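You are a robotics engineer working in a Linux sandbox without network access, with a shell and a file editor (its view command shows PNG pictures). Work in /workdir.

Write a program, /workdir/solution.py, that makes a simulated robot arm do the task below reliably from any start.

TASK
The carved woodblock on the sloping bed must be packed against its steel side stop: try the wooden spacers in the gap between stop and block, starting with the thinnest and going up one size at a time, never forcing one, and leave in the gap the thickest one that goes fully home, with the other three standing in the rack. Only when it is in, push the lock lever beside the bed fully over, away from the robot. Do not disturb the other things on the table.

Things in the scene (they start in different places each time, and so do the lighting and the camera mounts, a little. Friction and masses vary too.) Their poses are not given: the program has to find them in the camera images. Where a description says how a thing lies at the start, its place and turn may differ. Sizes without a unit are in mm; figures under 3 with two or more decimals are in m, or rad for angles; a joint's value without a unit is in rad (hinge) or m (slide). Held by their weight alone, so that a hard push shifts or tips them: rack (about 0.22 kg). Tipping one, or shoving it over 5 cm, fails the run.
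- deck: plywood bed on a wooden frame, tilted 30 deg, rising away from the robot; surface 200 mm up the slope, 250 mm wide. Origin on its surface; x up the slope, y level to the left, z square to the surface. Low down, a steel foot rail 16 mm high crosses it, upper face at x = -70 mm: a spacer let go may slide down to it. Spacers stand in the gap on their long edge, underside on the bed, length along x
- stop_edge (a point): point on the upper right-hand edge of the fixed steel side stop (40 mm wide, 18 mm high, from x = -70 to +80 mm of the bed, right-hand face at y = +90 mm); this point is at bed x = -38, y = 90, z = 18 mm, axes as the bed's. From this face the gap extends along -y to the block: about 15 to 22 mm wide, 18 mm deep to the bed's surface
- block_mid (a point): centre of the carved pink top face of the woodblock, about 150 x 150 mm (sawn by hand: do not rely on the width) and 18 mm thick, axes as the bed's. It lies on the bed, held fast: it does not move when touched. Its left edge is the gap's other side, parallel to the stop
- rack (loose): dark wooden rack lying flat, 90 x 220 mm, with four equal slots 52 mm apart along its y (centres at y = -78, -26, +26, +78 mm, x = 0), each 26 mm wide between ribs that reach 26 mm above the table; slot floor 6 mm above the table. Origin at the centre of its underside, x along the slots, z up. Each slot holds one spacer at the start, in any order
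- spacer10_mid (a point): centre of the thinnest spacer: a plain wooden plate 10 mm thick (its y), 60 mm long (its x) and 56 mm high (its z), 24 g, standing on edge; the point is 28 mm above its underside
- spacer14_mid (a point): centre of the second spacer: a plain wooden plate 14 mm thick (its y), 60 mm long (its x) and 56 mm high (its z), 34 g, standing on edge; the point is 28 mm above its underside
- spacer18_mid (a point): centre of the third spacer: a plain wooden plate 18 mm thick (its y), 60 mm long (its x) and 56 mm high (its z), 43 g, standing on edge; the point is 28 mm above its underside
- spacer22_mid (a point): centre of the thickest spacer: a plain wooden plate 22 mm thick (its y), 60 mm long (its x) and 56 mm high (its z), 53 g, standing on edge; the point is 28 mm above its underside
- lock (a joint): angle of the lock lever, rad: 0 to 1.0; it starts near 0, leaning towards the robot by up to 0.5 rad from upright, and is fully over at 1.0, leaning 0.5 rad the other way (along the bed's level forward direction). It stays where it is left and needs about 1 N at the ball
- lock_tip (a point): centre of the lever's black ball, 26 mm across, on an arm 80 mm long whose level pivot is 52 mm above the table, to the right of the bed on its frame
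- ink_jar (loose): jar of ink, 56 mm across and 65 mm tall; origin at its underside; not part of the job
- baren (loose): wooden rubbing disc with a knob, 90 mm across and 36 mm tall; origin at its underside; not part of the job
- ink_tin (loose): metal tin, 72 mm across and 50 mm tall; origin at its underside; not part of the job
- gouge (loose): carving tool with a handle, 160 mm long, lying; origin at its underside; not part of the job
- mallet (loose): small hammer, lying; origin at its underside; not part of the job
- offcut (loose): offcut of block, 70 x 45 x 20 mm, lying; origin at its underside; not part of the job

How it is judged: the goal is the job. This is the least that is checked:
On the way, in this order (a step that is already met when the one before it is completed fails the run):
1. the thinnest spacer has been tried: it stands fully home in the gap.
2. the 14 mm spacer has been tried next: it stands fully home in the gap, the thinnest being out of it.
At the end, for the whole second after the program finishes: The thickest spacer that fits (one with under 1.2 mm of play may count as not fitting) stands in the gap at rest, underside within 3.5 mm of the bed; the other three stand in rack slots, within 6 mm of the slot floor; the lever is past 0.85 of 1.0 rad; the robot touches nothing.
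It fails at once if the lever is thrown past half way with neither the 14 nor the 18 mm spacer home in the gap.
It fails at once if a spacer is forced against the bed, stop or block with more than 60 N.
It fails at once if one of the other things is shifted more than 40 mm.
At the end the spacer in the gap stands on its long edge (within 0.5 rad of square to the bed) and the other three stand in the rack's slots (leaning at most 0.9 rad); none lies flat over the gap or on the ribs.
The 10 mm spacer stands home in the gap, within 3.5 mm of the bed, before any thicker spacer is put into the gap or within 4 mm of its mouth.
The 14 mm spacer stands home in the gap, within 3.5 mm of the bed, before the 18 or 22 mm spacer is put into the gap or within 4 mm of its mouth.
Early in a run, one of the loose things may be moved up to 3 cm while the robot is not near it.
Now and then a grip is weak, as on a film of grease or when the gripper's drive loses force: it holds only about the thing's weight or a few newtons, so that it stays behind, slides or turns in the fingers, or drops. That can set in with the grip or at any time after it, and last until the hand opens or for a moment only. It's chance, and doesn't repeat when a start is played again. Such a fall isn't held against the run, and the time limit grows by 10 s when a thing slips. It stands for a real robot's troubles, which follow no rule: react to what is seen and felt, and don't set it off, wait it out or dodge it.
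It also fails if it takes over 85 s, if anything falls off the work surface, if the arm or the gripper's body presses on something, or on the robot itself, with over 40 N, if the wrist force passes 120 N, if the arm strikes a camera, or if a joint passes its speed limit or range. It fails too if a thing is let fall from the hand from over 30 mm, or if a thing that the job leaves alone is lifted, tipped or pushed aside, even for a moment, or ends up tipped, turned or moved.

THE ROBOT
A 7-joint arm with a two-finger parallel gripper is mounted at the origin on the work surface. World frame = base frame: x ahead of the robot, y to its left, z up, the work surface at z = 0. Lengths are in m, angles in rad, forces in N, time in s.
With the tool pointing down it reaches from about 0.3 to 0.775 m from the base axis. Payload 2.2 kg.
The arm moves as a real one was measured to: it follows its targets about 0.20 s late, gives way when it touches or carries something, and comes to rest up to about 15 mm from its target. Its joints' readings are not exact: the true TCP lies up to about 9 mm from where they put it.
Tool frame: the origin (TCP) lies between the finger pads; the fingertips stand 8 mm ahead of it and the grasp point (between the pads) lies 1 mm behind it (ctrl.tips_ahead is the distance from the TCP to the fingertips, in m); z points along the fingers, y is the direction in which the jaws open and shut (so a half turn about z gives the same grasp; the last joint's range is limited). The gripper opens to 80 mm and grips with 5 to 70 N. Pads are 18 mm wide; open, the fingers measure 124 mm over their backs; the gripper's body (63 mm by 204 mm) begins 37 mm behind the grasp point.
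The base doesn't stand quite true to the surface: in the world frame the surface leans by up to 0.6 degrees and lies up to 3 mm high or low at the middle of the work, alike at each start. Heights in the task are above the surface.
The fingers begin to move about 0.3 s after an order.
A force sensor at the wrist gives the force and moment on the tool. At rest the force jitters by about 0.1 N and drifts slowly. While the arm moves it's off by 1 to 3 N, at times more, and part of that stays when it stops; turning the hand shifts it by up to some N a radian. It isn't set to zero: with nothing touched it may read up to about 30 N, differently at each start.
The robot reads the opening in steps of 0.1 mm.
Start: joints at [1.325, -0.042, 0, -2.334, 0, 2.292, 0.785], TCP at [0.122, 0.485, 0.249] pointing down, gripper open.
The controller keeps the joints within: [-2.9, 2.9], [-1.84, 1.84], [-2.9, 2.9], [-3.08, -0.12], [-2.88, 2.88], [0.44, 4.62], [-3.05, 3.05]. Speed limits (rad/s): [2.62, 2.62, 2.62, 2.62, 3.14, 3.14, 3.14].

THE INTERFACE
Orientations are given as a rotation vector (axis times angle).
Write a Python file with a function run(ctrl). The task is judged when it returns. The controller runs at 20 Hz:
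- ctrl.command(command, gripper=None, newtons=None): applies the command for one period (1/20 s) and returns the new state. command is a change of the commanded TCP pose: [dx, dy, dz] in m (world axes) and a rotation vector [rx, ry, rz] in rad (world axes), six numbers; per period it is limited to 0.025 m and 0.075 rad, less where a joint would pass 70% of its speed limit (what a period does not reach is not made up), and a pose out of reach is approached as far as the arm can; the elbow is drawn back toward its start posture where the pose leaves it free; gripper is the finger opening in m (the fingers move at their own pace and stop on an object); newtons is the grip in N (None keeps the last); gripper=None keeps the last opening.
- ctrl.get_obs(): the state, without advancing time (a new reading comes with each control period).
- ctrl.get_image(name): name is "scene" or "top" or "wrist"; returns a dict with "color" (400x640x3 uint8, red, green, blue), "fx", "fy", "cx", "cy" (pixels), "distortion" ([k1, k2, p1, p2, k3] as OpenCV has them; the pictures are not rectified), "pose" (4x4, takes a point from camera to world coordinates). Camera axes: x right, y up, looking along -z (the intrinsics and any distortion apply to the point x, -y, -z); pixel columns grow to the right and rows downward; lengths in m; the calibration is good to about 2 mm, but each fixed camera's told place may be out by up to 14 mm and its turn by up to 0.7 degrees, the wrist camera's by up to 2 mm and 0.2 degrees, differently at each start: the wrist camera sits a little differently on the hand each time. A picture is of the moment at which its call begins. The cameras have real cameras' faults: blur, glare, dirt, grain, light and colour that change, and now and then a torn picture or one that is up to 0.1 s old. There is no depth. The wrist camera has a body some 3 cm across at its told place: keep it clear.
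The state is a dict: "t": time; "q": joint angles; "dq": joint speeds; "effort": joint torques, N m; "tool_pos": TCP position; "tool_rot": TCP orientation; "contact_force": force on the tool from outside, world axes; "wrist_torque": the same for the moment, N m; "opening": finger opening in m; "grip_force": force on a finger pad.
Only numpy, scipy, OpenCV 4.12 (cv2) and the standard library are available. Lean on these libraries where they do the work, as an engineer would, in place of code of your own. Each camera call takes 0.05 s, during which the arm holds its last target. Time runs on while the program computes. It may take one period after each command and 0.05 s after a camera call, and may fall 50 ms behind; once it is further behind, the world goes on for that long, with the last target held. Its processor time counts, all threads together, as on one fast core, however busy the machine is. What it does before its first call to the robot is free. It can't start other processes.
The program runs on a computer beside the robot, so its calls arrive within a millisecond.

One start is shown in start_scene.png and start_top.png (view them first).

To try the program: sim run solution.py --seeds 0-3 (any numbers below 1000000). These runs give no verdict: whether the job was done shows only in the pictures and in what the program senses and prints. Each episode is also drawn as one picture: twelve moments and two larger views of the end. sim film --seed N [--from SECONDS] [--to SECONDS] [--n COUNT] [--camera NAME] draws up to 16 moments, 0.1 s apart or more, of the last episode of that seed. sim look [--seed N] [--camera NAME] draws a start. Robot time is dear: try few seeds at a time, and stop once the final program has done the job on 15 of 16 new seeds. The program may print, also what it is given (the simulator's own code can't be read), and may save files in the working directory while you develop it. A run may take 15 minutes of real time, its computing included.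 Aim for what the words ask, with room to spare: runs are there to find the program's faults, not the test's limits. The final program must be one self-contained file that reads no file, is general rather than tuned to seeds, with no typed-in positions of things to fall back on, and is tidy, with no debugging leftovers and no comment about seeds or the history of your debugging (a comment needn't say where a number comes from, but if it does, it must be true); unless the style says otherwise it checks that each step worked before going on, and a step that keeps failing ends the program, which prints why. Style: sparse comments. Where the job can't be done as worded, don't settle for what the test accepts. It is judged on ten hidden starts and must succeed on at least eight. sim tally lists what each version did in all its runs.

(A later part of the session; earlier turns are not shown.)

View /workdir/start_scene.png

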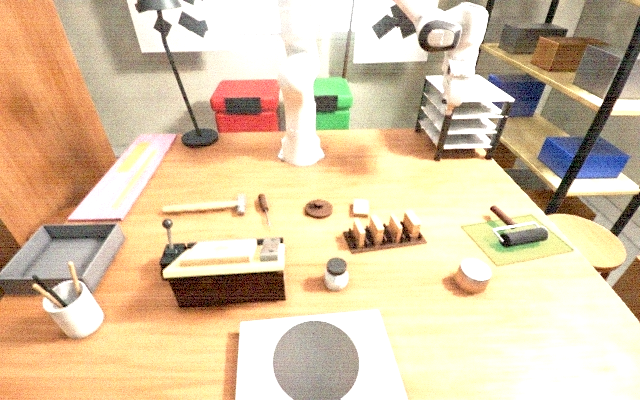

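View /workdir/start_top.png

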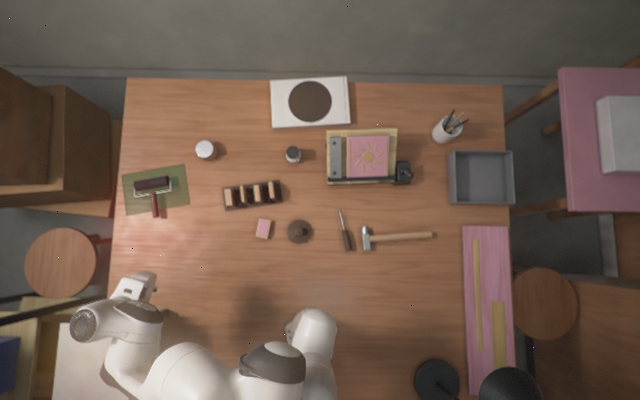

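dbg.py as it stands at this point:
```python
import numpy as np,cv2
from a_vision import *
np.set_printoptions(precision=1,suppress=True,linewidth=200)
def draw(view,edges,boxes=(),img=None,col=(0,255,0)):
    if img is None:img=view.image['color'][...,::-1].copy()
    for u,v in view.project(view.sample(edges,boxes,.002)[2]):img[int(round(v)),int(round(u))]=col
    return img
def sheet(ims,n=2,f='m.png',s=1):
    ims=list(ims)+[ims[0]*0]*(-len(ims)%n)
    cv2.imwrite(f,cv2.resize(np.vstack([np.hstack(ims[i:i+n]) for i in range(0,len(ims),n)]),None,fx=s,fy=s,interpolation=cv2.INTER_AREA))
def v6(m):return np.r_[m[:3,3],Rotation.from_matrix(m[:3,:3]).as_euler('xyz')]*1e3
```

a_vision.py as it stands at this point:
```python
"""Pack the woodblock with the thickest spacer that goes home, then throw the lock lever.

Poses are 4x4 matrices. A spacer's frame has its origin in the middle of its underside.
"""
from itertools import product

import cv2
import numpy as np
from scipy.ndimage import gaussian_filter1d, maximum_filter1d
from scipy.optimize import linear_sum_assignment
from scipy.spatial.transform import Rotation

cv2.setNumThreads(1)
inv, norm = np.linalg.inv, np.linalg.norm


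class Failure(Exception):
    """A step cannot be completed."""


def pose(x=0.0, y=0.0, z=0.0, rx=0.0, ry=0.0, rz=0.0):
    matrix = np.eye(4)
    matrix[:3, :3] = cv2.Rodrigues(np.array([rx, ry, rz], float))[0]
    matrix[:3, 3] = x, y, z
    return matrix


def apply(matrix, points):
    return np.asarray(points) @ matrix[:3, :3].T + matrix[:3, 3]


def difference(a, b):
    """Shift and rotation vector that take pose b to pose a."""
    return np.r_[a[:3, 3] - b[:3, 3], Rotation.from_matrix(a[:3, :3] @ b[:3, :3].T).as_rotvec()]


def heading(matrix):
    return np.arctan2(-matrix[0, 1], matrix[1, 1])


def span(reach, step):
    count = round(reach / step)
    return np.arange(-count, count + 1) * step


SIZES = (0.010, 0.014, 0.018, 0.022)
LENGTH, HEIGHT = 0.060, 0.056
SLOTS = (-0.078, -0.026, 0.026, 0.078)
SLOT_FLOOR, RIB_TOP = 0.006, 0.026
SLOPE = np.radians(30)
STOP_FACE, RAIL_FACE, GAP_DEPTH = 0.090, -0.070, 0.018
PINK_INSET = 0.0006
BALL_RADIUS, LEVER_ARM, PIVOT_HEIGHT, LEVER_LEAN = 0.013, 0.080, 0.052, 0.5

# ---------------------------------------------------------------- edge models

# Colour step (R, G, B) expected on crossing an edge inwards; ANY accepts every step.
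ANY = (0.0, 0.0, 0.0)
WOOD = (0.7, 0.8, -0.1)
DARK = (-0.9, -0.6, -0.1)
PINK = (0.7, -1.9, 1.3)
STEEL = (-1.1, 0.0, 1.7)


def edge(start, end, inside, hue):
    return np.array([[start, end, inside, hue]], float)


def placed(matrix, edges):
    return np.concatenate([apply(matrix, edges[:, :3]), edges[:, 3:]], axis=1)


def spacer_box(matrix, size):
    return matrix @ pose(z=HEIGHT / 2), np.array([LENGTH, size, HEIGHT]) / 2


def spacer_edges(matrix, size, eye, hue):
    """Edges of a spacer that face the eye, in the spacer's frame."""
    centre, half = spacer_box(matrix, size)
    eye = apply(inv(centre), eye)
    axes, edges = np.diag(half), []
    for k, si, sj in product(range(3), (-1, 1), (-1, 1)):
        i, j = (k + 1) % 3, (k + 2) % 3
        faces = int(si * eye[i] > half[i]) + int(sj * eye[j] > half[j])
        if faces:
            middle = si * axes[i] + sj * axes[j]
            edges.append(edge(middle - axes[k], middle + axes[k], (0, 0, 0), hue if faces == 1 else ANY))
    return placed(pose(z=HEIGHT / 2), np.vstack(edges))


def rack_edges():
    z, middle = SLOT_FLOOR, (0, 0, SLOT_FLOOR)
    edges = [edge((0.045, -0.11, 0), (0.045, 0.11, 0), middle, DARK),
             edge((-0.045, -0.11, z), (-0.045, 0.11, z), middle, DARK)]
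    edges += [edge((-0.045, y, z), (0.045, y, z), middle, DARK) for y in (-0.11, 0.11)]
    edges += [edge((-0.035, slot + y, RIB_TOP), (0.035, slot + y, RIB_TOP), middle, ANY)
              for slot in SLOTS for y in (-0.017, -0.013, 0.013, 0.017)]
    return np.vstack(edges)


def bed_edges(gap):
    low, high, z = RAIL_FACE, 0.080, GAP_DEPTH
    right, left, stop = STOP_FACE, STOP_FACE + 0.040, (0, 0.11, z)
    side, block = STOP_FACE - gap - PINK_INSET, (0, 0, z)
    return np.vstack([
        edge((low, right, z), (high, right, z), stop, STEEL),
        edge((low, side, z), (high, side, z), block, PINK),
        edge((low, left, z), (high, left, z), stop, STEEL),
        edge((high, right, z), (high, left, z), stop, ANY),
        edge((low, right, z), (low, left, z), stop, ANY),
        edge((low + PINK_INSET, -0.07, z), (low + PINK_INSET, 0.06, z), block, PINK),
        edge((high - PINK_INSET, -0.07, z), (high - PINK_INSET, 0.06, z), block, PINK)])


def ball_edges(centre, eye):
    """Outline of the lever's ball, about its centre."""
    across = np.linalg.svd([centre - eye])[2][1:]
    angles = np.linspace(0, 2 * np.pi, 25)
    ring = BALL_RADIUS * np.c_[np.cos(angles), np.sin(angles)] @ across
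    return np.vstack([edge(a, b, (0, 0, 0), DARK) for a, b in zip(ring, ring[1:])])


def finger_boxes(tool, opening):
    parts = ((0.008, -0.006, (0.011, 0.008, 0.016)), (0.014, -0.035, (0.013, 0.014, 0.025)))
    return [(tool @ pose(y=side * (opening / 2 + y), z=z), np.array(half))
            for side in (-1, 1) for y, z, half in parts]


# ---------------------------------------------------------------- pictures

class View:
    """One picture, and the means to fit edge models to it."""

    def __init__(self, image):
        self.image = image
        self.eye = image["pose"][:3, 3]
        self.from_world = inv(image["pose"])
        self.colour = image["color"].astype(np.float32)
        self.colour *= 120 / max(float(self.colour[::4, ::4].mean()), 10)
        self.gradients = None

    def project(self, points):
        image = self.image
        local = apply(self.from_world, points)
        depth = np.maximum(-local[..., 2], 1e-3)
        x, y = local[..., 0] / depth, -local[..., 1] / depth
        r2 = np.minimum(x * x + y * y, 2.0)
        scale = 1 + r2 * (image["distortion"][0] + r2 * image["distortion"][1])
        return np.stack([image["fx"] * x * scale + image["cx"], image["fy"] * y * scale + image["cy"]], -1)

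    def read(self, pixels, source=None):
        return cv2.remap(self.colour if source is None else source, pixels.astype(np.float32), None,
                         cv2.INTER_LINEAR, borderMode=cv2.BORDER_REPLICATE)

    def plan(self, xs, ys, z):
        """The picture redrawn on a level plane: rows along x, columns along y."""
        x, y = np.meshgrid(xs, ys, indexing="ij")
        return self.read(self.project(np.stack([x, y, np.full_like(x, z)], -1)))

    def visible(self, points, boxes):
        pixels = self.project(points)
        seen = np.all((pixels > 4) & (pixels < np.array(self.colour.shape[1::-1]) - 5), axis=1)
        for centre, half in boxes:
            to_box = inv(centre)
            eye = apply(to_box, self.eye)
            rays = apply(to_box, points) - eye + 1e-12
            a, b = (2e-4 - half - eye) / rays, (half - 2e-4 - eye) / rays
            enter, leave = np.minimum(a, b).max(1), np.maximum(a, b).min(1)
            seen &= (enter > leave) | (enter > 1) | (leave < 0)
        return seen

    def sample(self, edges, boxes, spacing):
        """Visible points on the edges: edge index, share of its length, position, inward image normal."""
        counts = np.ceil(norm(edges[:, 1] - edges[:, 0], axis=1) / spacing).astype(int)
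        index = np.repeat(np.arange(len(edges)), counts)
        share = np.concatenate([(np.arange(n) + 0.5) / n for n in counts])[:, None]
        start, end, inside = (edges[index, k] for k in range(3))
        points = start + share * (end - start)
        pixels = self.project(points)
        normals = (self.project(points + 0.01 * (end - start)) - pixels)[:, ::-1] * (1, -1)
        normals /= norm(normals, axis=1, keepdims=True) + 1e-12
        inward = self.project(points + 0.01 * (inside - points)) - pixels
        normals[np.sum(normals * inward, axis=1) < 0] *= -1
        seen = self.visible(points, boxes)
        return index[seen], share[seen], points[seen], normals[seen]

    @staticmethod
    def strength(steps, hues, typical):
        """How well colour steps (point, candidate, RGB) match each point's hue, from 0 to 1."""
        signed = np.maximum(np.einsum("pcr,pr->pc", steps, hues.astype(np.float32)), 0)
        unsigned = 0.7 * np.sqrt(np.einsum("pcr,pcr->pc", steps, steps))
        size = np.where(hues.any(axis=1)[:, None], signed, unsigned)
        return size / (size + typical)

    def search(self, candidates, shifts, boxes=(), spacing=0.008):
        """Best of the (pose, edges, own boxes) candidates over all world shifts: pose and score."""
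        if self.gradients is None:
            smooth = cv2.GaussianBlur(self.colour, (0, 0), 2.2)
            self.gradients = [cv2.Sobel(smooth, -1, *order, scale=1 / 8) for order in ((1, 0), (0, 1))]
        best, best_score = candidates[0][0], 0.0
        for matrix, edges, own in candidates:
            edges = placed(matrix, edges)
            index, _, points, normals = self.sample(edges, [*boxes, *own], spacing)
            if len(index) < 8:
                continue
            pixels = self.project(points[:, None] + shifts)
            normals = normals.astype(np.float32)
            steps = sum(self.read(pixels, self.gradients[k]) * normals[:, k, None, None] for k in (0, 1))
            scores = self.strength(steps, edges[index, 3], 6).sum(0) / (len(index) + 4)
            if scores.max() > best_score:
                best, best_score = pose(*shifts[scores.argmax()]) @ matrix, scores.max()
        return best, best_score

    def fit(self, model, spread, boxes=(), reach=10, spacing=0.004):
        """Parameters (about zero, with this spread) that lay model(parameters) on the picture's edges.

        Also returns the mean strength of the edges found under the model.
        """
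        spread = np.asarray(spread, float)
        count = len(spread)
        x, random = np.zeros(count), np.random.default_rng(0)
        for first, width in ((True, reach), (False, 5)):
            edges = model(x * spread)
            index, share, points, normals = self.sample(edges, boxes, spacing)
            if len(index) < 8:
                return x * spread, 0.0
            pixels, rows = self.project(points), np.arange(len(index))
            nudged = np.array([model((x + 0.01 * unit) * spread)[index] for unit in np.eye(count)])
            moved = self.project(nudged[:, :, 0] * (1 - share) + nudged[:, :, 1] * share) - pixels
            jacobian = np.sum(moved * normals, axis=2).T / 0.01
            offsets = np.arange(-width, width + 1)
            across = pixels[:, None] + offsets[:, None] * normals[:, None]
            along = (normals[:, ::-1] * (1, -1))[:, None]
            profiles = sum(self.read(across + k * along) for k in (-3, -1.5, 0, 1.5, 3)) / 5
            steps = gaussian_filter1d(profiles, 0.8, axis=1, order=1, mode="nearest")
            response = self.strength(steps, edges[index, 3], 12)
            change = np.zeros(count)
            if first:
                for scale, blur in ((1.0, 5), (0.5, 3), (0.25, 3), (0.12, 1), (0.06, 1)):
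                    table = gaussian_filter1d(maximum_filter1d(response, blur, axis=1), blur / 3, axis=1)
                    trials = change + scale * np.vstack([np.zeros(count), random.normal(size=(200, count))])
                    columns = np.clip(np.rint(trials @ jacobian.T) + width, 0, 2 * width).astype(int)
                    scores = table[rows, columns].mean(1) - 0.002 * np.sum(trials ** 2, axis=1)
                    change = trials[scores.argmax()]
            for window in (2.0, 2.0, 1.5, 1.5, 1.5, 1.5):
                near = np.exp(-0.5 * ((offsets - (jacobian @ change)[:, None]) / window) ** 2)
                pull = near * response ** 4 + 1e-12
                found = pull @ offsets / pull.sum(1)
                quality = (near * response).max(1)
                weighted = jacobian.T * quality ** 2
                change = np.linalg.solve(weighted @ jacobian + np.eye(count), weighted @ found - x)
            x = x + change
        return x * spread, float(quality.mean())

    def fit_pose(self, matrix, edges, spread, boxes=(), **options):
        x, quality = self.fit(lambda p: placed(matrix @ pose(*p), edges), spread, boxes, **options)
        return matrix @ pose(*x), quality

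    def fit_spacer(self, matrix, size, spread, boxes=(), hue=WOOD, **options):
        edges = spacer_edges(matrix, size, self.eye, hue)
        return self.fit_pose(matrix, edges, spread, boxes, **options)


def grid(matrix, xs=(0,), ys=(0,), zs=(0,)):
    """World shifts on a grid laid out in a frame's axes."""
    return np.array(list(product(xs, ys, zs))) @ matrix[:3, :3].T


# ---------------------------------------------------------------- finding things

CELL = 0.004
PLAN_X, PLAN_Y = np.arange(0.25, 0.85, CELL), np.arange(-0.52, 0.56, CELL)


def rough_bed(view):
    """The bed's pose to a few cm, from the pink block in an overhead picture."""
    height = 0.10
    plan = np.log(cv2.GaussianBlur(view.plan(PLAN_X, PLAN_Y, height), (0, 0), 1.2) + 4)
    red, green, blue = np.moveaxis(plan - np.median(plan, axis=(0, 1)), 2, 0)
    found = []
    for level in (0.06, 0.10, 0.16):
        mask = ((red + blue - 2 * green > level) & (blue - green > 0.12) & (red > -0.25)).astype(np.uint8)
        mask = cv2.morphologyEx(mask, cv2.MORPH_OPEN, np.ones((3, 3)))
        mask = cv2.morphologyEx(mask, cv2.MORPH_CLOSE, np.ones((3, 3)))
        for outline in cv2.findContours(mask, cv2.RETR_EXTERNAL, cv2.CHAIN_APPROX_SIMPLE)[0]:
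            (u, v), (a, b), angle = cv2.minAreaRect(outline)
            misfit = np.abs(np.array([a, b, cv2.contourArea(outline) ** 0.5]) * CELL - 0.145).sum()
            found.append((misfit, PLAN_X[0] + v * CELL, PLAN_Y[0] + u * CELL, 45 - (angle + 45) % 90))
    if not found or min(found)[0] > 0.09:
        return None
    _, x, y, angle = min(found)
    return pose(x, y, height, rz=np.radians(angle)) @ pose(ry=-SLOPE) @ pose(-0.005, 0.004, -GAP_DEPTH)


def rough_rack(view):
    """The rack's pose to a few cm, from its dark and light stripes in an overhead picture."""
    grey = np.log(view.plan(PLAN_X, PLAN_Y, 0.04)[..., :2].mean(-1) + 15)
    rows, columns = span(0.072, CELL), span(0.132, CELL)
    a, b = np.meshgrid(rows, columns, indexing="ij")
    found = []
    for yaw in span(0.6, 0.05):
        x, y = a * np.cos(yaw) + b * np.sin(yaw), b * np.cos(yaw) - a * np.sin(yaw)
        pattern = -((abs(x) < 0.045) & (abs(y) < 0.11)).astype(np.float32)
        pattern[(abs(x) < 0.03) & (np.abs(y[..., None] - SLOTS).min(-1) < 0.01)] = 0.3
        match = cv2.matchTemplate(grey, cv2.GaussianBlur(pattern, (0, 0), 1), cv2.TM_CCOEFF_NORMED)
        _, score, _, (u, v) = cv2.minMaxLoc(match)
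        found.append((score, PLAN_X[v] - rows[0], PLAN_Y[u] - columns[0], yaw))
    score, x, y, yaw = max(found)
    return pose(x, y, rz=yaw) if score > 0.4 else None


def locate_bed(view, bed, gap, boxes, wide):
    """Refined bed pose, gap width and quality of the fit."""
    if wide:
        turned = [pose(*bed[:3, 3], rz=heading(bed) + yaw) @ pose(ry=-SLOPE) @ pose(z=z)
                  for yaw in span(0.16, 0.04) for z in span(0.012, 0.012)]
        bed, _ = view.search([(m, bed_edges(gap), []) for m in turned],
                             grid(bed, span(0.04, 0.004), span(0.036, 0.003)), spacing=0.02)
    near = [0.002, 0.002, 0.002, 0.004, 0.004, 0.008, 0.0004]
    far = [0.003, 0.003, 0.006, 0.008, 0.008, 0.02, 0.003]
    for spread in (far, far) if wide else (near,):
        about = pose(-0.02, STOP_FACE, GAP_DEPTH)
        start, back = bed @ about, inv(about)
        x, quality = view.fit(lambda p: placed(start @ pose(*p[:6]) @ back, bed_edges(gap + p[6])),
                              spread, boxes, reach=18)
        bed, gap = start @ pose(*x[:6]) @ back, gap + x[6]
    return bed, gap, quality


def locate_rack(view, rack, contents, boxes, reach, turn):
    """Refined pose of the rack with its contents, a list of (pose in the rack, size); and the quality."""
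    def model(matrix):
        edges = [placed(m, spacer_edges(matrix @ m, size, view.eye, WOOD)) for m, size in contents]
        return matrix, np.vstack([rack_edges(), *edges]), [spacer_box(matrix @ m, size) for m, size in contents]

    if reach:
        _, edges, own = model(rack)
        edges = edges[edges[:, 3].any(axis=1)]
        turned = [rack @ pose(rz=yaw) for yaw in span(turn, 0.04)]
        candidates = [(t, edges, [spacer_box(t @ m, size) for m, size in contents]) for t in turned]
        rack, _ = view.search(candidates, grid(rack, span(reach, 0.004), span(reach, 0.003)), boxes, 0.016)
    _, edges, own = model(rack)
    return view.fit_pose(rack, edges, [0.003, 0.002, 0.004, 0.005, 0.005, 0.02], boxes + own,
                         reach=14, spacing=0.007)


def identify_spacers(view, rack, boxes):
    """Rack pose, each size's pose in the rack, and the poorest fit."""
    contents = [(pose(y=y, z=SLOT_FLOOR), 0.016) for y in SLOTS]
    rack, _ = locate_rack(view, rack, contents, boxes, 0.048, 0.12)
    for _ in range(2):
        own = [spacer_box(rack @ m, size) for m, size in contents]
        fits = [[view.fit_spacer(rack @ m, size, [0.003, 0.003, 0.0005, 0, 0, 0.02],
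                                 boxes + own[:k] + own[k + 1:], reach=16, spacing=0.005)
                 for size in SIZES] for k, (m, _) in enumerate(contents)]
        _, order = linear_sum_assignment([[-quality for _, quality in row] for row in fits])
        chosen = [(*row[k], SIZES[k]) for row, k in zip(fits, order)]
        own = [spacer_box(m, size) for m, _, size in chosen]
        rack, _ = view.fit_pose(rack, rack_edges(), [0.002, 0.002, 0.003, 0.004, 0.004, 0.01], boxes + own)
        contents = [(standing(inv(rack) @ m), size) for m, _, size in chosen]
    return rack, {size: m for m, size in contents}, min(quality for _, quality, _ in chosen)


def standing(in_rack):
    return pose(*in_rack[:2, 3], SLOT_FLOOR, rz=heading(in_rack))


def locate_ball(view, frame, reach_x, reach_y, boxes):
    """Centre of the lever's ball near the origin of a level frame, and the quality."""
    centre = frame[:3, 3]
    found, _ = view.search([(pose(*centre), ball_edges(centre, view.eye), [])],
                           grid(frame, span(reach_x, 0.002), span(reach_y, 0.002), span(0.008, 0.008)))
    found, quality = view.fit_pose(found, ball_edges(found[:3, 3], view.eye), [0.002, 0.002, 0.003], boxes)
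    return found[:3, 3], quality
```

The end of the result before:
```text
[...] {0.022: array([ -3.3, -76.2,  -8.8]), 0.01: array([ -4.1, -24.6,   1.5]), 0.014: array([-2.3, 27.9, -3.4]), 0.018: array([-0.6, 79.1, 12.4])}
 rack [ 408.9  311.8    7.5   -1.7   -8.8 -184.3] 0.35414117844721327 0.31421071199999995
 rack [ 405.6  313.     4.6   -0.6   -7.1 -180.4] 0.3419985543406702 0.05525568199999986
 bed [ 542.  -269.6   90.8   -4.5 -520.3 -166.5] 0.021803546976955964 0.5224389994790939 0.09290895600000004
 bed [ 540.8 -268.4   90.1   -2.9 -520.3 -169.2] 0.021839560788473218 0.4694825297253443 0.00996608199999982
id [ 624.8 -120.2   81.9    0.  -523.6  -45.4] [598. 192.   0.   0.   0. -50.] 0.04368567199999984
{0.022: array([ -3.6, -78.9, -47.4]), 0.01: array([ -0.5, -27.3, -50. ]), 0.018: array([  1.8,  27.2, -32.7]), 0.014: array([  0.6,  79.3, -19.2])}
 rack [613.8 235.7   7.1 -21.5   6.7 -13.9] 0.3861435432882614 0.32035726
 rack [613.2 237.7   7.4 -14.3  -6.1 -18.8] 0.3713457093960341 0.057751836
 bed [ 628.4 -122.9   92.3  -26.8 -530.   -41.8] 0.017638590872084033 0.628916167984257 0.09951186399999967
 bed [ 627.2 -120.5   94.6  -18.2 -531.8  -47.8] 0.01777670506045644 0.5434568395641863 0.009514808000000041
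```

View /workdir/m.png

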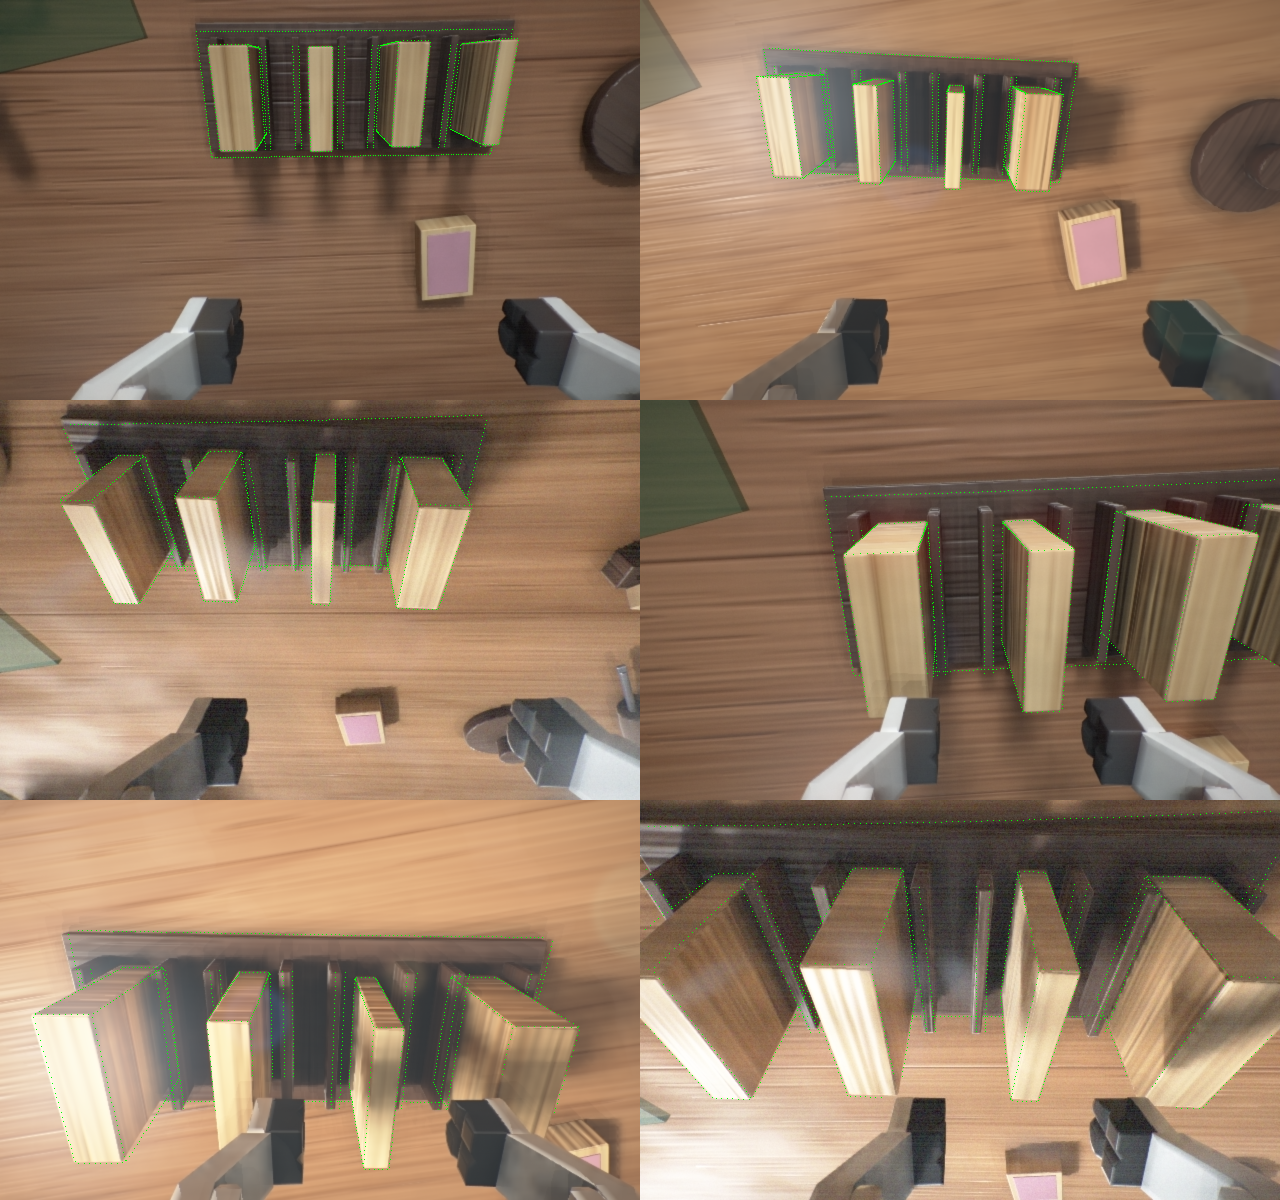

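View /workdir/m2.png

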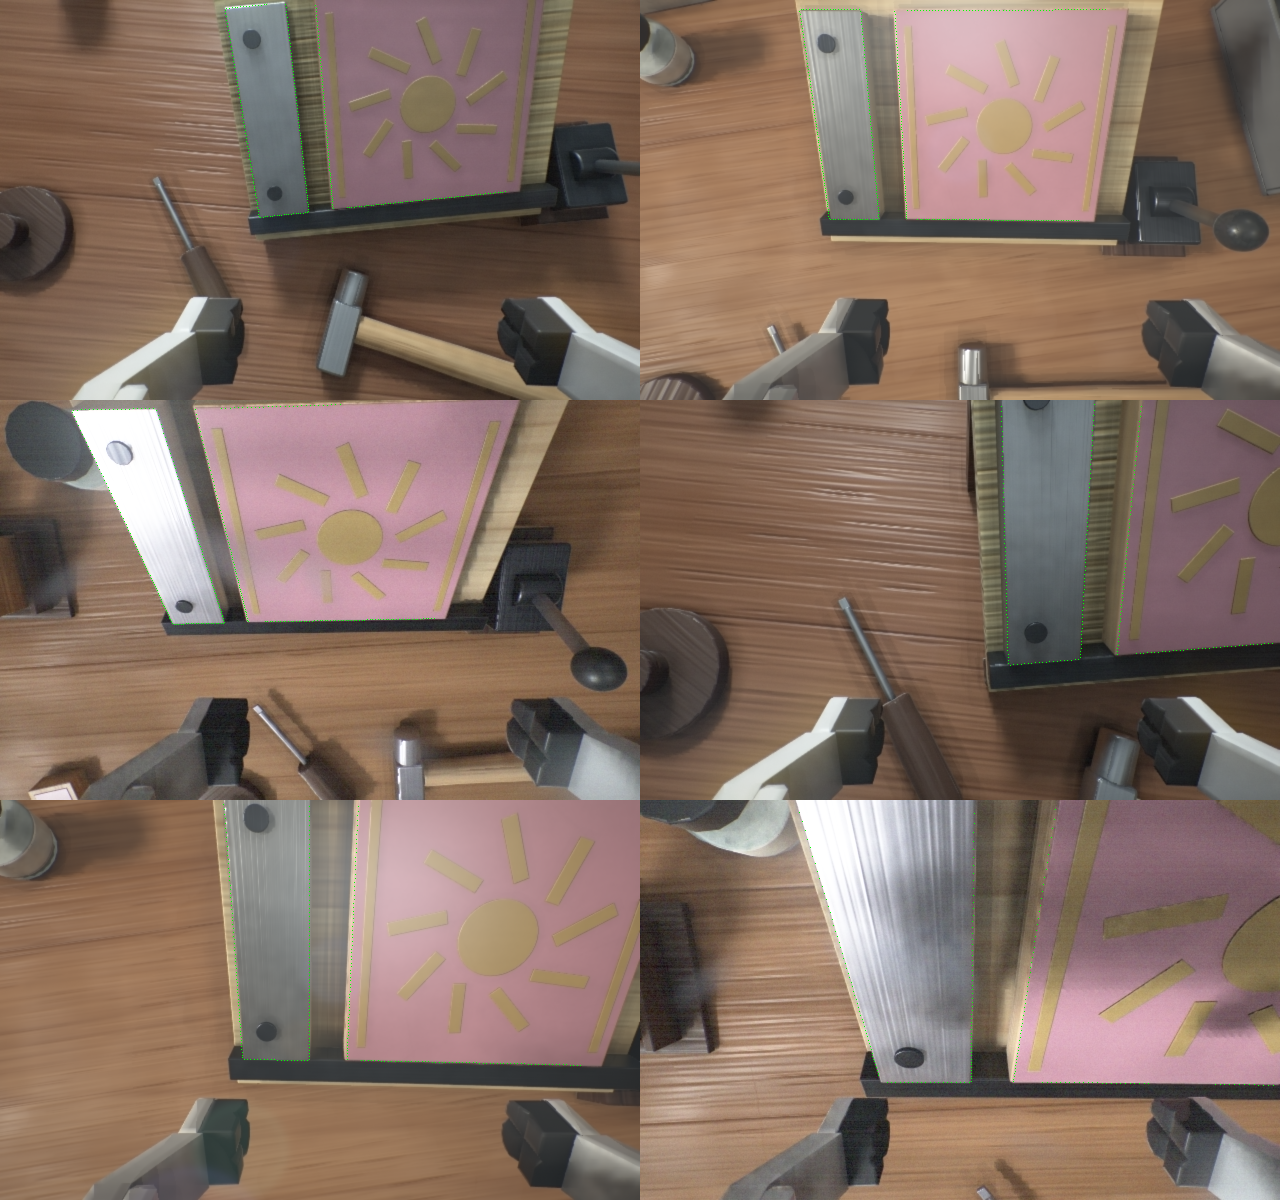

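```bash
cd /workdir; python3 - <<'E'
s=open('a_vision.py').read()
a=s.index('def locate_rack');b=s.index('def standing')
s=s[:a]+'''def locate_rack(view, rack, contents, boxes, reach=0.0, turn=0.0):
    """Refined pose of the rack with its contents, a list of (size, pose in the rack); and the quality."""
    def model():
        return np.vstack([rack_edges(), *(placed(m, spacer_edges(rack @ m, size, view.eye, WOOD))
                                          for size, m in contents)])

    if reach:
        outlines = model()
        outlines = outlines[outlines[:, 3].any(axis=1)]
        turned = [rack @ pose(rz=yaw) for yaw in span(turn, 0.04)]
        rack, _ = view.search([(m, outlines, rack_boxes(m, contents)) for m in turned],
                              grid(rack, span(reach, 0.004), span(reach, 0.003)), boxes, 0.016)
    return view.fit_pose(rack, model(), [0.003, 0.002, 0.004, 0.005, 0.005, 0.02],
                         boxes + rack_boxes(rack, contents), reach=14, spacing=0.006)


def identify_spacers(view, rack, boxes):
    """Rack pose, each size's pose in the rack, and the poorest fit."""
    homes = [pose(y=y, z=SLOT_FLOOR) for y in SLOTS]
    contents = [(np.mean(SIZES), m) for m in homes]
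    rack, _ = locate_rack(view, rack, contents, boxes, 0.06, 0.12)
    for _ in range(2):
        fits = [[view.fit_spacer(rack @ m, size, [0.002, 0.002, 0.001, 0, 0, 0.01],
                                 boxes + rack_boxes(rack, contents[:k] + contents[k + 1:]), spacing=0.005)
                 for size in SIZES] for k, m in enumerate(homes)]
        _, order = linear_sum_assignment([[-quality for _, quality in row] for row in fits])
        contents = [(SIZES[k], m) for k, m in zip(order, homes)]
        rack, _ = locate_rack(view, rack, contents, boxes)
    chosen = [row[k] for row, k in zip(fits, order)]
    stored = {SIZES[k]: standing(inv(rack) @ m) for k, (m, _) in zip(order, chosen)}
    return rack, stored, min(quality for _, quality in chosen)


'''+s[b:]
s=s.replace('''def bed_edges''','''def rack_boxes(rack, contents):
    ribs = [(rack @ pose(y=slot + y, z=RIB_TOP / 2), np.array([0.035, 0.002, RIB_TOP / 2]))
            for slot in SLOTS for y in (-0.015, 0.015)]
    return ribs + [spacer_box(rack @ m, size) for size, m in contents]


def bed_edges''')
s=s.replace('height = 0.10\n','height = 0.105\n')
open('a_vision.py','w').write(s)
E
cat > b_arm.py <<'E'


# ---------------------------------------------------------------- the arm

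class Dropped(Exception):
    """The spacer is no longer between the fingers."""


LINKS = ((0, 0.333, 0), (0, 0, -1), (0, 0.316, 1), (0.0825, 0, 1), (-0.0825, 0.384, -1), (0, 0, 1), (0.088, 0, 1))
JOINT_STIFFNESS = np.diag([50.0, 31, 38, 31, 26, 27, 10.4])
TOOL_STIFFNESS = np.diag([320.0] * 3 + [15.0] * 3)
JOINT_FRICTION = np.array([0.56, 1.1, 0.6, 0.98, 0.82, 0.68, 0.43])
JOINT_STEP = 0.6 * 0.05 * np.array([2.62] * 4 + [3.14] * 3)
PERIOD = 0.05


def arm_jacobian(joints, tool_position):
    frame, columns = np.eye(4), []
    for (a, d, twist), angle in zip(LINKS, joints):
        frame = frame @ pose(x=a, rx=twist * np.pi / 2) @ pose(z=d, rz=angle)
        columns.append(np.r_[np.cross(frame[:3, 2], tool_position - frame[:3, 3]), frame[:3, 2]])
    return np.array(columns).T


def displaced(matrix, change):
    """The pose shifted, and turned about its own origin, in world axes."""
    result = pose(0, 0, 0, *change[3:]) @ matrix
    result[:3, 3] = matrix[:3, 3] + change[:3]
    return result


class Arm:
    """Tracks a reference pose, making up for the arm's lag and joint friction."""

    def __init__(self, ctrl):
        self.ctrl = ctrl
        self.read(ctrl.get_obs())
        self.sent = self.tool
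        self.halt(self.tool)
        self.trim = np.zeros(6)
        self.forces = [self.state["contact_force"]] * 3
        self.zero = self.forces[0]
        self.jaws = self.newtons = self.carrying = None

    def read(self, state):
        self.state, self.opening, self.time = state, state["opening"], state["t"]
        self.tool = pose(*state["tool_pos"], *state["tool_rot"])
        self.jacobian = arm_jacobian(state["q"], state["tool_pos"])
        self.velocity = self.jacobian @ state["dq"]

    def halt(self, matrix):
        self.path = [matrix] * 5

    @property
    def goal(self):
        return self.path[-1]

    @property
    def force(self):
        return self.forces[-1] - self.zero

    def tare(self):
        self.zero = np.mean(self.forces, axis=0)

    def step(self, reference=None):
        """One control period; the reference is where the tool should be three periods from now."""
        self.path = self.path[1:] + [self.goal if reference is None else reference]
        past, _, soon, later, last = (difference(m, self.path[1]) for m in self.path)
        error = difference(self.path[1], self.tool)
        speed, acceleration = (last - soon) / (2 * PERIOD), (last - 2 * later + soon) / PERIOD ** 2
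        jacobian, inverse = self.jacobian, np.linalg.pinv(self.jacobian)
        far_off = norm(last - past) < 1e-3 and norm(error[:3]) > 0.005
        limit = np.repeat([0.0016, 0.005], 3) * (6 if far_off else 1)
        self.trim += 1.7 * PERIOD * np.clip(error, -limit, limit)
        friction = 0.85 * JOINT_FRICTION * np.tanh(inverse @ (error + 0.5 * speed) / 0.0016)
        give = jacobian @ np.linalg.solve(JOINT_STIFFNESS + jacobian.T @ TOOL_STIFFNESS @ jacobian, friction)
        lead = later + 0.14 * speed + 0.012 * acceleration
        feedback = 0.8 * error + 0.06 * ((soon - past) / (2 * PERIOD) - self.velocity)
        change = difference(displaced(self.path[1], lead + feedback + give + self.trim), self.sent)
        # Stay inside the controller's limits, since it drops what it cannot do.
        change /= max(1, norm(change[:3]) / 0.0245, norm(change[3:]) / 0.073, *abs(inverse @ change) / JOINT_STEP)
        self.sent = displaced(self.sent, change)
        self.read(self.ctrl.command(change, self.jaws, self.newtons))
        self.forces = self.forces[1:] + [self.state["contact_force"]]
        if self.carrying and self.opening < self.carrying - 0.003:
            self.carrying = None
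            self.halt(self.goal)
            raise Dropped

    def move(self, *goals, pace=1.0, overlap=0.4):
        """Smooth motion through the goals, with rounded corners."""
        start = previous = self.goal
        legs, end, duration = [], 0.0, 0.0
        for goal in goals:
            change = difference(goal, previous)
            size = max(norm(change[:3]), 0.35 * norm(change[3:]))
            before, duration = duration, max(0.15, 2.2 * size ** 0.5, size / 0.27) / pace
            begin = end - overlap * min(before, duration)
            legs.append((begin, duration, change))
            previous, end = goal, begin + duration
        for time in np.arange(PERIOD, end, PERIOD):
            reference = start
            for begin, duration, change in legs:
                share = np.clip((time - begin) / duration, 0, 1)
                reference = displaced(reference, change * (1 - np.cos(np.pi * share)) / 2)
            self.step(reference)
        for _ in range(3):
            self.step(goals[-1])

    def settle(self, tolerance=0.003, axis=None, patience=0.6):
        """Wait until the tool is still and near its goal, on the whole or along one axis."""
        calm = 0
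        for _ in range(round(patience / PERIOD)):
            before = self.tool
            self.step()
            error = difference(self.goal, self.tool)[:3]
            near = norm(error if axis is None else error @ axis) < tolerance
            calm = calm + 1 if norm(difference(self.tool, before) * np.repeat([1, 0.15], 3)) < 0.0003 else 0
            if near and calm >= 2:
                return

    def open(self, width):
        self.jaws, self.carrying = width, None
        for _ in range(30):
            self.step()
            if self.opening > width - 0.004:
                return
        raise Failure("the fingers do not open")

    def close(self, newtons):
        """Shut the fingers until they stop; returns the opening."""
        self.jaws, self.newtons = 0.0, newtons
        for count in range(40):
            before = self.opening
            self.step()
            if count > 7 and abs(before - self.opening) < 0.0003:
                break
        return self.opening

    def feel(self, along, distance, speed, direction, limit, yielding=()):
        """Follow along(travel) until the force against the direction passes the limit, giving way on the
        yielding axes. Returns whether it did; the arm then rests where it touched."""
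        shift, pressed = np.zeros(3), 0
        for count in range(1, int(distance / speed / PERIOD) + 7):
            self.step(pose(*shift) @ along(min(distance, (count - 0.5) * speed * PERIOD)))
            for axis in yielding:
                side = self.force @ axis
                shift += axis * np.clip(0.00012 * (side - np.clip(side, -1.5, 1.5)), -0.0005, 0.0005)
            against = -self.force @ direction
            pressed = pressed + 1 if against > limit else 0
            if pressed >= 2 or against > 2 * limit:
                self.halt(self.tool)
                return True
        return False

    def look(self, camera="wrist"):
        view = View(self.ctrl.get_image(camera))
        return view, finger_boxes(self.tool, self.opening)
E
cat > c_job.py <<'E'


# ---------------------------------------------------------------- the job

# The hand is pitched against the slope, so that it stands almost upright at the bed.
GRIP = pose(z=0.040, ry=np.radians(20)) @ pose(rx=np.pi)
GRIP_FORCE, TOUCH = 40, 4.0
SEAT_X = RAIL_FACE + LENGTH / 2 + 0.002


class Job:
    def __init__(self, ctrl):
        self.arm = Arm(ctrl)
        self.bed = self.rack = self.held = None
        self.gap, self.bed_known = 0.0185, False
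        self.stored, self.slot = {}, {}
        self.grip = GRIP

    def say(self, text):
        print(f"{self.arm.time:5.1f} s  {text}")

    def survey(self):
        for _ in range(6):
            view, _ = self.arm.look("top")
            self.bed, self.rack = rough_bed(view), rough_rack(view)
            if self.bed is not None and self.rack is not None:
                break
        else:
            raise Failure("the top camera does not show the block and the rack")
        self.arm.jaws = 0.03
        self.arm.move(self.rack @ pose(0.0, -0.018, 0.16, ry=0.1) @ pose(rx=np.pi))
        for _ in range(3):
            self.arm.settle()
            view, boxes = self.arm.look()
            rack, self.stored, quality = identify_spacers(view, self.rack, boxes)
            if quality > 0.25:
                self.rack = rack
                self.slot = {size: min(SLOTS, key=lambda y: abs(y - m[1, 3])) for size, m in self.stored.items()}
                return
        raise Failure("the spacers cannot be told apart")

    def see_held(self, view, boxes, size):
        found, quality = view.fit_spacer(self.arm.tool @ self.held, size, [0.002, 0.001, 0.002, 0.004, 0.03, 0.004],
                                         boxes, ANY, reach=22, spacing=0.002)
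        self.held = inv(self.arm.tool) @ found
        self.grip = pose(y=self.held[1, 3]) @ GRIP
        return [spacer_box(found, size + 0.003)]

    def see_rack(self, size=None, reach=0.0):
        self.arm.settle()
        view, boxes = self.arm.look()
        if size:
            boxes += self.see_held(view, boxes, size)
        self.rack, quality = locate_rack(view, self.rack, list(self.stored.items()), boxes, reach, 3 * reach)
        return view, boxes

    def see_bed(self, size):
        self.arm.settle()
        view, boxes = self.arm.look()
        boxes += self.see_held(view, boxes, size)
        self.bed, self.gap, quality = locate_bed(view, self.bed, self.gap, boxes, not self.bed_known)
        self.bed_known = True

    def in_gap(self, height):
        """Spacer pose over the gap: it enters upper end first and clear of the rail, and lands flat."""
        raised = np.clip((height - 0.004) / 0.009, 0, 1)
        return self.bed @ pose(SEAT_X + 0.004 * raised, STOP_FACE - self.gap / 2, height, ry=0.04 * raised)

    def in_slot(self, size, height):
        return self.rack @ pose(0, self.slot[size], SLOT_FLOOR + height)

    def over_rack(self, size):
        return self.rack @ pose(0.02, 0.6 * self.slot[size], 0.10)

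    def hand(self, spacer):
        return spacer @ inv(self.held)

    def height_over(self, frame):
        return (inv(frame) @ self.arm.tool @ self.held)[2, 3]

    def clasp(self, size):
        width = self.arm.close(GRIP_FORCE)
        if abs(width - size) > 0.0018:
            raise Failure(f"gripped {width}")
        self.arm.carrying = size
        self.held = inv(self.grip)

    def pick(self, size):
        spacer = self.rack @ self.stored[size]
        self.arm.jaws = size + 0.016
        self.arm.move(spacer @ pose(z=0.04) @ self.grip, spacer @ self.grip)
        self.clasp(size)
        del self.stored[size]

    def insert(self, size):
        arm = self.arm
        lifted = pose(z=0.085) @ arm.goal
        if not self.bed_known:
            arm.move(lifted, self.hand(self.bed @ pose(0.03, 0.08, 0.11)))
            self.see_bed(size)
            arm.move(self.hand(self.in_gap(0.034)))
        else:
            arm.move(lifted, self.hand(self.in_gap(0.075)), self.hand(self.in_gap(0.034)), overlap=0.5)
        _, across, up = self.bed[:3, :3].T
        start = GAP_DEPTH + 0.007
        for attempt in range(3):
            self.see_bed(size)
            play = self.gap - size
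            arm.move(self.hand(self.in_gap(start)))
            arm.settle(max(0.0003, abs(play) / 5), across)
            arm.tare()
            for wiggle in range(2):
                top = self.height_over(self.bed)
                offset = across * (across @ (arm.tool - self.hand(self.in_gap(top)))[:3, 3]) * wiggle
                arm.feel(lambda s: pose(*offset) @ self.hand(self.in_gap(top - s)), top + 0.006, 0.03, -up, TOUCH, [across])
                height = self.height_over(self.bed)
                self.say(f"size {size} gap {self.gap:.4f} height {height:.4f} force {arm.force.round(1)}")
                if height < 0.004 or play < -0.0007 or wiggle or not self.wiggle():
                    break
            if height < 0.004:
                return True
            if play < 0.0005:
                return False
            arm.move(self.hand(self.in_gap(0.03)))
        return False

    def wiggle(self):
        """Slide the spacer lightly to and fro across the mouth; returns whether it sank in."""
        arm, start = self.arm, self.arm.tool
        _, across, up = self.bed[:3, :3].T
        trim = arm.trim.copy()
        for phase in np.linspace(0, 2 * np.pi, 30):
            arm.step(pose(*(0.003 * np.sin(phase) * across - 0.003 * up)) @ start)
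            arm.trim = trim.copy()
            if (start - arm.tool)[:3, 3] @ up > 0.0018:
                arm.halt(arm.tool)
                return True
        arm.halt(arm.tool)
        return False

    def put_back(self, size):
        arm = self.arm
        arm.move(pose(*0.075 * self.bed[:3, 2]) @ arm.goal, self.hand(self.over_rack(size)))
        self.see_rack(size, 0.04)
        start = RIB_TOP + 0.002
        arm.tare()
        arm.move(self.hand(self.in_slot(size, 0.07)), self.hand(self.in_slot(size, start)))
        arm.settle((0.026 - size) / 5, self.rack[:3, 1])
        arm.feel(lambda s: self.hand(self.in_slot(size, start - s)), start + 0.005, 0.04, -self.rack[:3, 2], 3.0)
        self.say(f"rack height {self.height_over(self.rack) - SLOT_FLOOR:.4f} {arm.force.round(1)}")
        self.stored[size] = standing(inv(self.rack) @ arm.tool @ self.held)
        arm.open(size + 0.014)

    def leave_rack(self, size):
        self.arm.move(pose(z=0.045) @ self.arm.goal, self.over_rack(size) @ GRIP)
        self.see_rack()

    def throw_lever(self):
        arm = self.arm
        level = pose(*self.bed[:2, 3], rz=heading(self.bed))
        ball = level @ pose(-0.08, -0.15, PIVOT_HEIGHT + LEVER_ARM * np.cos(LEVER_LEAN))
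        down = pose(rx=np.pi)
        arm.move(pose(*0.06 * self.bed[:3, 2]) @ arm.goal)
        arm.settle()
        arm.look()
        arm.jaws = 0.0
        arm.move(pose(z=0.04) @ arm.goal, ball @ pose(z=0.09) @ down, overlap=0.8)
        arm.settle()
        view, boxes = arm.look()
        ball[:3, 3], quality = locate_ball(view, ball, 0.03, 0.03, boxes)
        self.say(f"ball {(inv(level) @ ball)[:3, 3].round(4)} {quality}")
        start = ball @ pose(x=-0.036, z=0.002)
        arm.move(start @ pose(z=0.04) @ down, start @ down)
        arm.settle()
        arm.tare()
        arm.move(start @ pose(x=0.075) @ down, pace=0.6)
        hit = arm.feel(lambda s: start @ pose(x=0.075 + s) @ down, 0.025, 0.03, level[:3, 0], 5.0)
        self.say(f"lever {hit} {(inv(start) @ arm.tool)[:3, 3].round(4)} {arm.force.round(1)}")
        arm.move(pose(*-0.015 * level[:3, 0]) @ arm.goal, ball @ pose(x=0.05, z=0.08) @ down)
        arm.settle()
        view, boxes = arm.look()
        over, quality = locate_ball(view, ball @ pose(x=0.07), 0.02, 0.006, boxes)
        self.say(f"ball {apply(inv(ball), over).round(4)} {quality}")

    def work(self):
        self.survey()
        best = None
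        for size, following in zip(SIZES, SIZES[1:] + (None,)):
            self.pick(size)
            home = self.insert(size)
            if home:
                best = size
                self.arm.open(size + 0.012)
                if not following:
                    break
                self.clasp(size)
            self.put_back(size)
            self.leave_rack(following if home else best)
            if not home:
                self.pick(best)
                self.insert(best)
                self.arm.open(best + 0.02)
                break
        self.throw_lever()


def run(ctrl):
    job = Job(ctrl)
    try:
        job.work()
    except Failure as failure:
        job.say(f"stopped: {failure}")
E
cat > z_rec.py <<'E'


# ---- development recorder (not part of the solution)
import pickle as _pk, traceback as _tb
_run=run
class _Rec:
    def __init__(s,c):s.c=c;s.tips_ahead=c.tips_ahead;s.log=[];s.ims=[];s.fits=[];s.job=None
    def get_obs(s):return s.c.get_obs()
    def command(s,*a,**k):
        o=s.c.command(*a,**k);A=s.job.arm;s.log.append((o,A.path[2],A.sent,A.jaws,A.zero));return o
    def get_image(s,n):
        o=s.c.get_obs();i=s.c.get_image(n);s.ims.append((n,i,o,{k:(dict(v) if isinstance(v,dict) else v) for k,v in vars(s.job).items() if k!='arm'}));return i
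def run(ctrl):
    r=_Rec(ctrl);f0=View.fit;i0=Job.__init__
    def fit(self,model,spread,boxes=(),**k):
        x,q=f0(self,model,spread,boxes,**k);r.fits.append((len(r.ims)-1,model(x),list(boxes),x,q));return x,q
    def init(self,c):r.job=self;i0(self,c)
    View.fit=fit;Job.__init__=init
    try:_run(r)
    except Exception:print(r.job.arm.time,_tb.format_exc()[-900:])
    finally:
        name='%05d'%(int(abs(r.ims[0][1]['pose'][0][3])*1e7)%100000);print('rec',name)
        _pk.dump((r.log,r.ims,r.fits),open(f'd/r{name}.pkl','wb'))
E
cat > mk.sh <<'E'
cat a_vision.py b_arm.py c_job.py > solution.py; cat solution.py z_rec.py > dev.py
E
cat > show.py <<'E'
from dbg import *
import pickle,sys
log,ims,fits=pickle.load(open(f'd/r{sys.argv[1]}.pkl','rb'));out=[]
sel=eval(sys.argv[2]) if len(sys.argv)>2 else range(1,len(ims))
for k in sel:
    n,i,o,J=ims[k];k%=len(ims);v=View(i);img=i['color'][...,::-1].copy();F=[f for f in fits if f[0]==k]
    for f in (F[-1:] if len(F)>6 else F):draw(v,f[1],f[2],img)
    cv2.putText(img,'%d t=%.1f'%(k,o['t']),(5,390),0,.8,(0,255,255),2);out.append(img)
    print(k,n,'%.2f'%o['t'],*[f'{f[3]*1e3} q={f[4]:.2f}' for f in F[-3:]])
sheet(out,*((4,'m.png',.7) if len(out)>8 else (2,'m.png',1)))
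E
sh mk.sh; sim run dev.py --seeds 1
```

```text
seed 1: ran (84.39 s, 0.19 s of it while the program computed)
  peaks (forces smoothed over 0.04 s; joint_speed as a share of its limit): {'wrist_N': 15.82, 'joint_speed': 0.41}
  printed:
     10.4 s  size 0.01 gap 0.0196 height 0.0008 force [-11.5  -2.2  12. ]
     16.6 s  rack height 0.0008 [-1.1 -0.4  8.1]
     25.3 s  size 0.014 gap 0.0196 height 0.0005 force [-6.9  2.3  8.2]
     31.9 s  rack height -0.0040 [ 0.5 -0.2  1.4]
     39.9 s  size 0.018 gap 0.0196 height 0.0199 force [-5.9 -2.3  7.2]
     41.9 s  size 0.018 gap 0.0196 height 0.0005 force [-7.3  2.  10.1]
     48.0 s  rack height 0.0036 [ 2.1 -0.6 10.9]
     56.3 s  size 0.022 gap 0.0197 height 0.0202 force [-16.1  -3.1  19.2]
     61.3 s  rack height 0.0194 [-1.  -3.4 26.4]
     69.4 s  size 0.018 gap 0.0197 height 0.0197 force [-5.  -0.1  6.7]
     69.8 s  size 0.018 gap 0.0197 height 0.0159 force [-3.4 -1.6  4.9]
     72.1 s  size 0.018 gap 0.0196 height 0.0202 force [-3.   0.3  5. ]
     72.5 s  size 0.018 gap 0.0196 height 0.0159 force [-4.8 -0.   6.9]
     74.4 s  size 0.018 gap 0.0196 height 0.0204 force [-7.  -0.4  9.3]
     74.8 s  size 0.018 gap 0.0196 height 0.0155 force [-6.1 -0.5  8.2]
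     78.7 s  ball [-0.081  -0.1492  0.1247] 0.6200647464340022
     81.8 s  lever True [ 0.0847  0.0001 -0.0015] [-7.4  0.6  0.2]
     83.0 s  ball [ 0.0637  0.0001 -0.0063] 0.5563609493054007
    rec 07537
seed 1 drawn, picture: /workdir/pics/film_6_1.png
1 run
```

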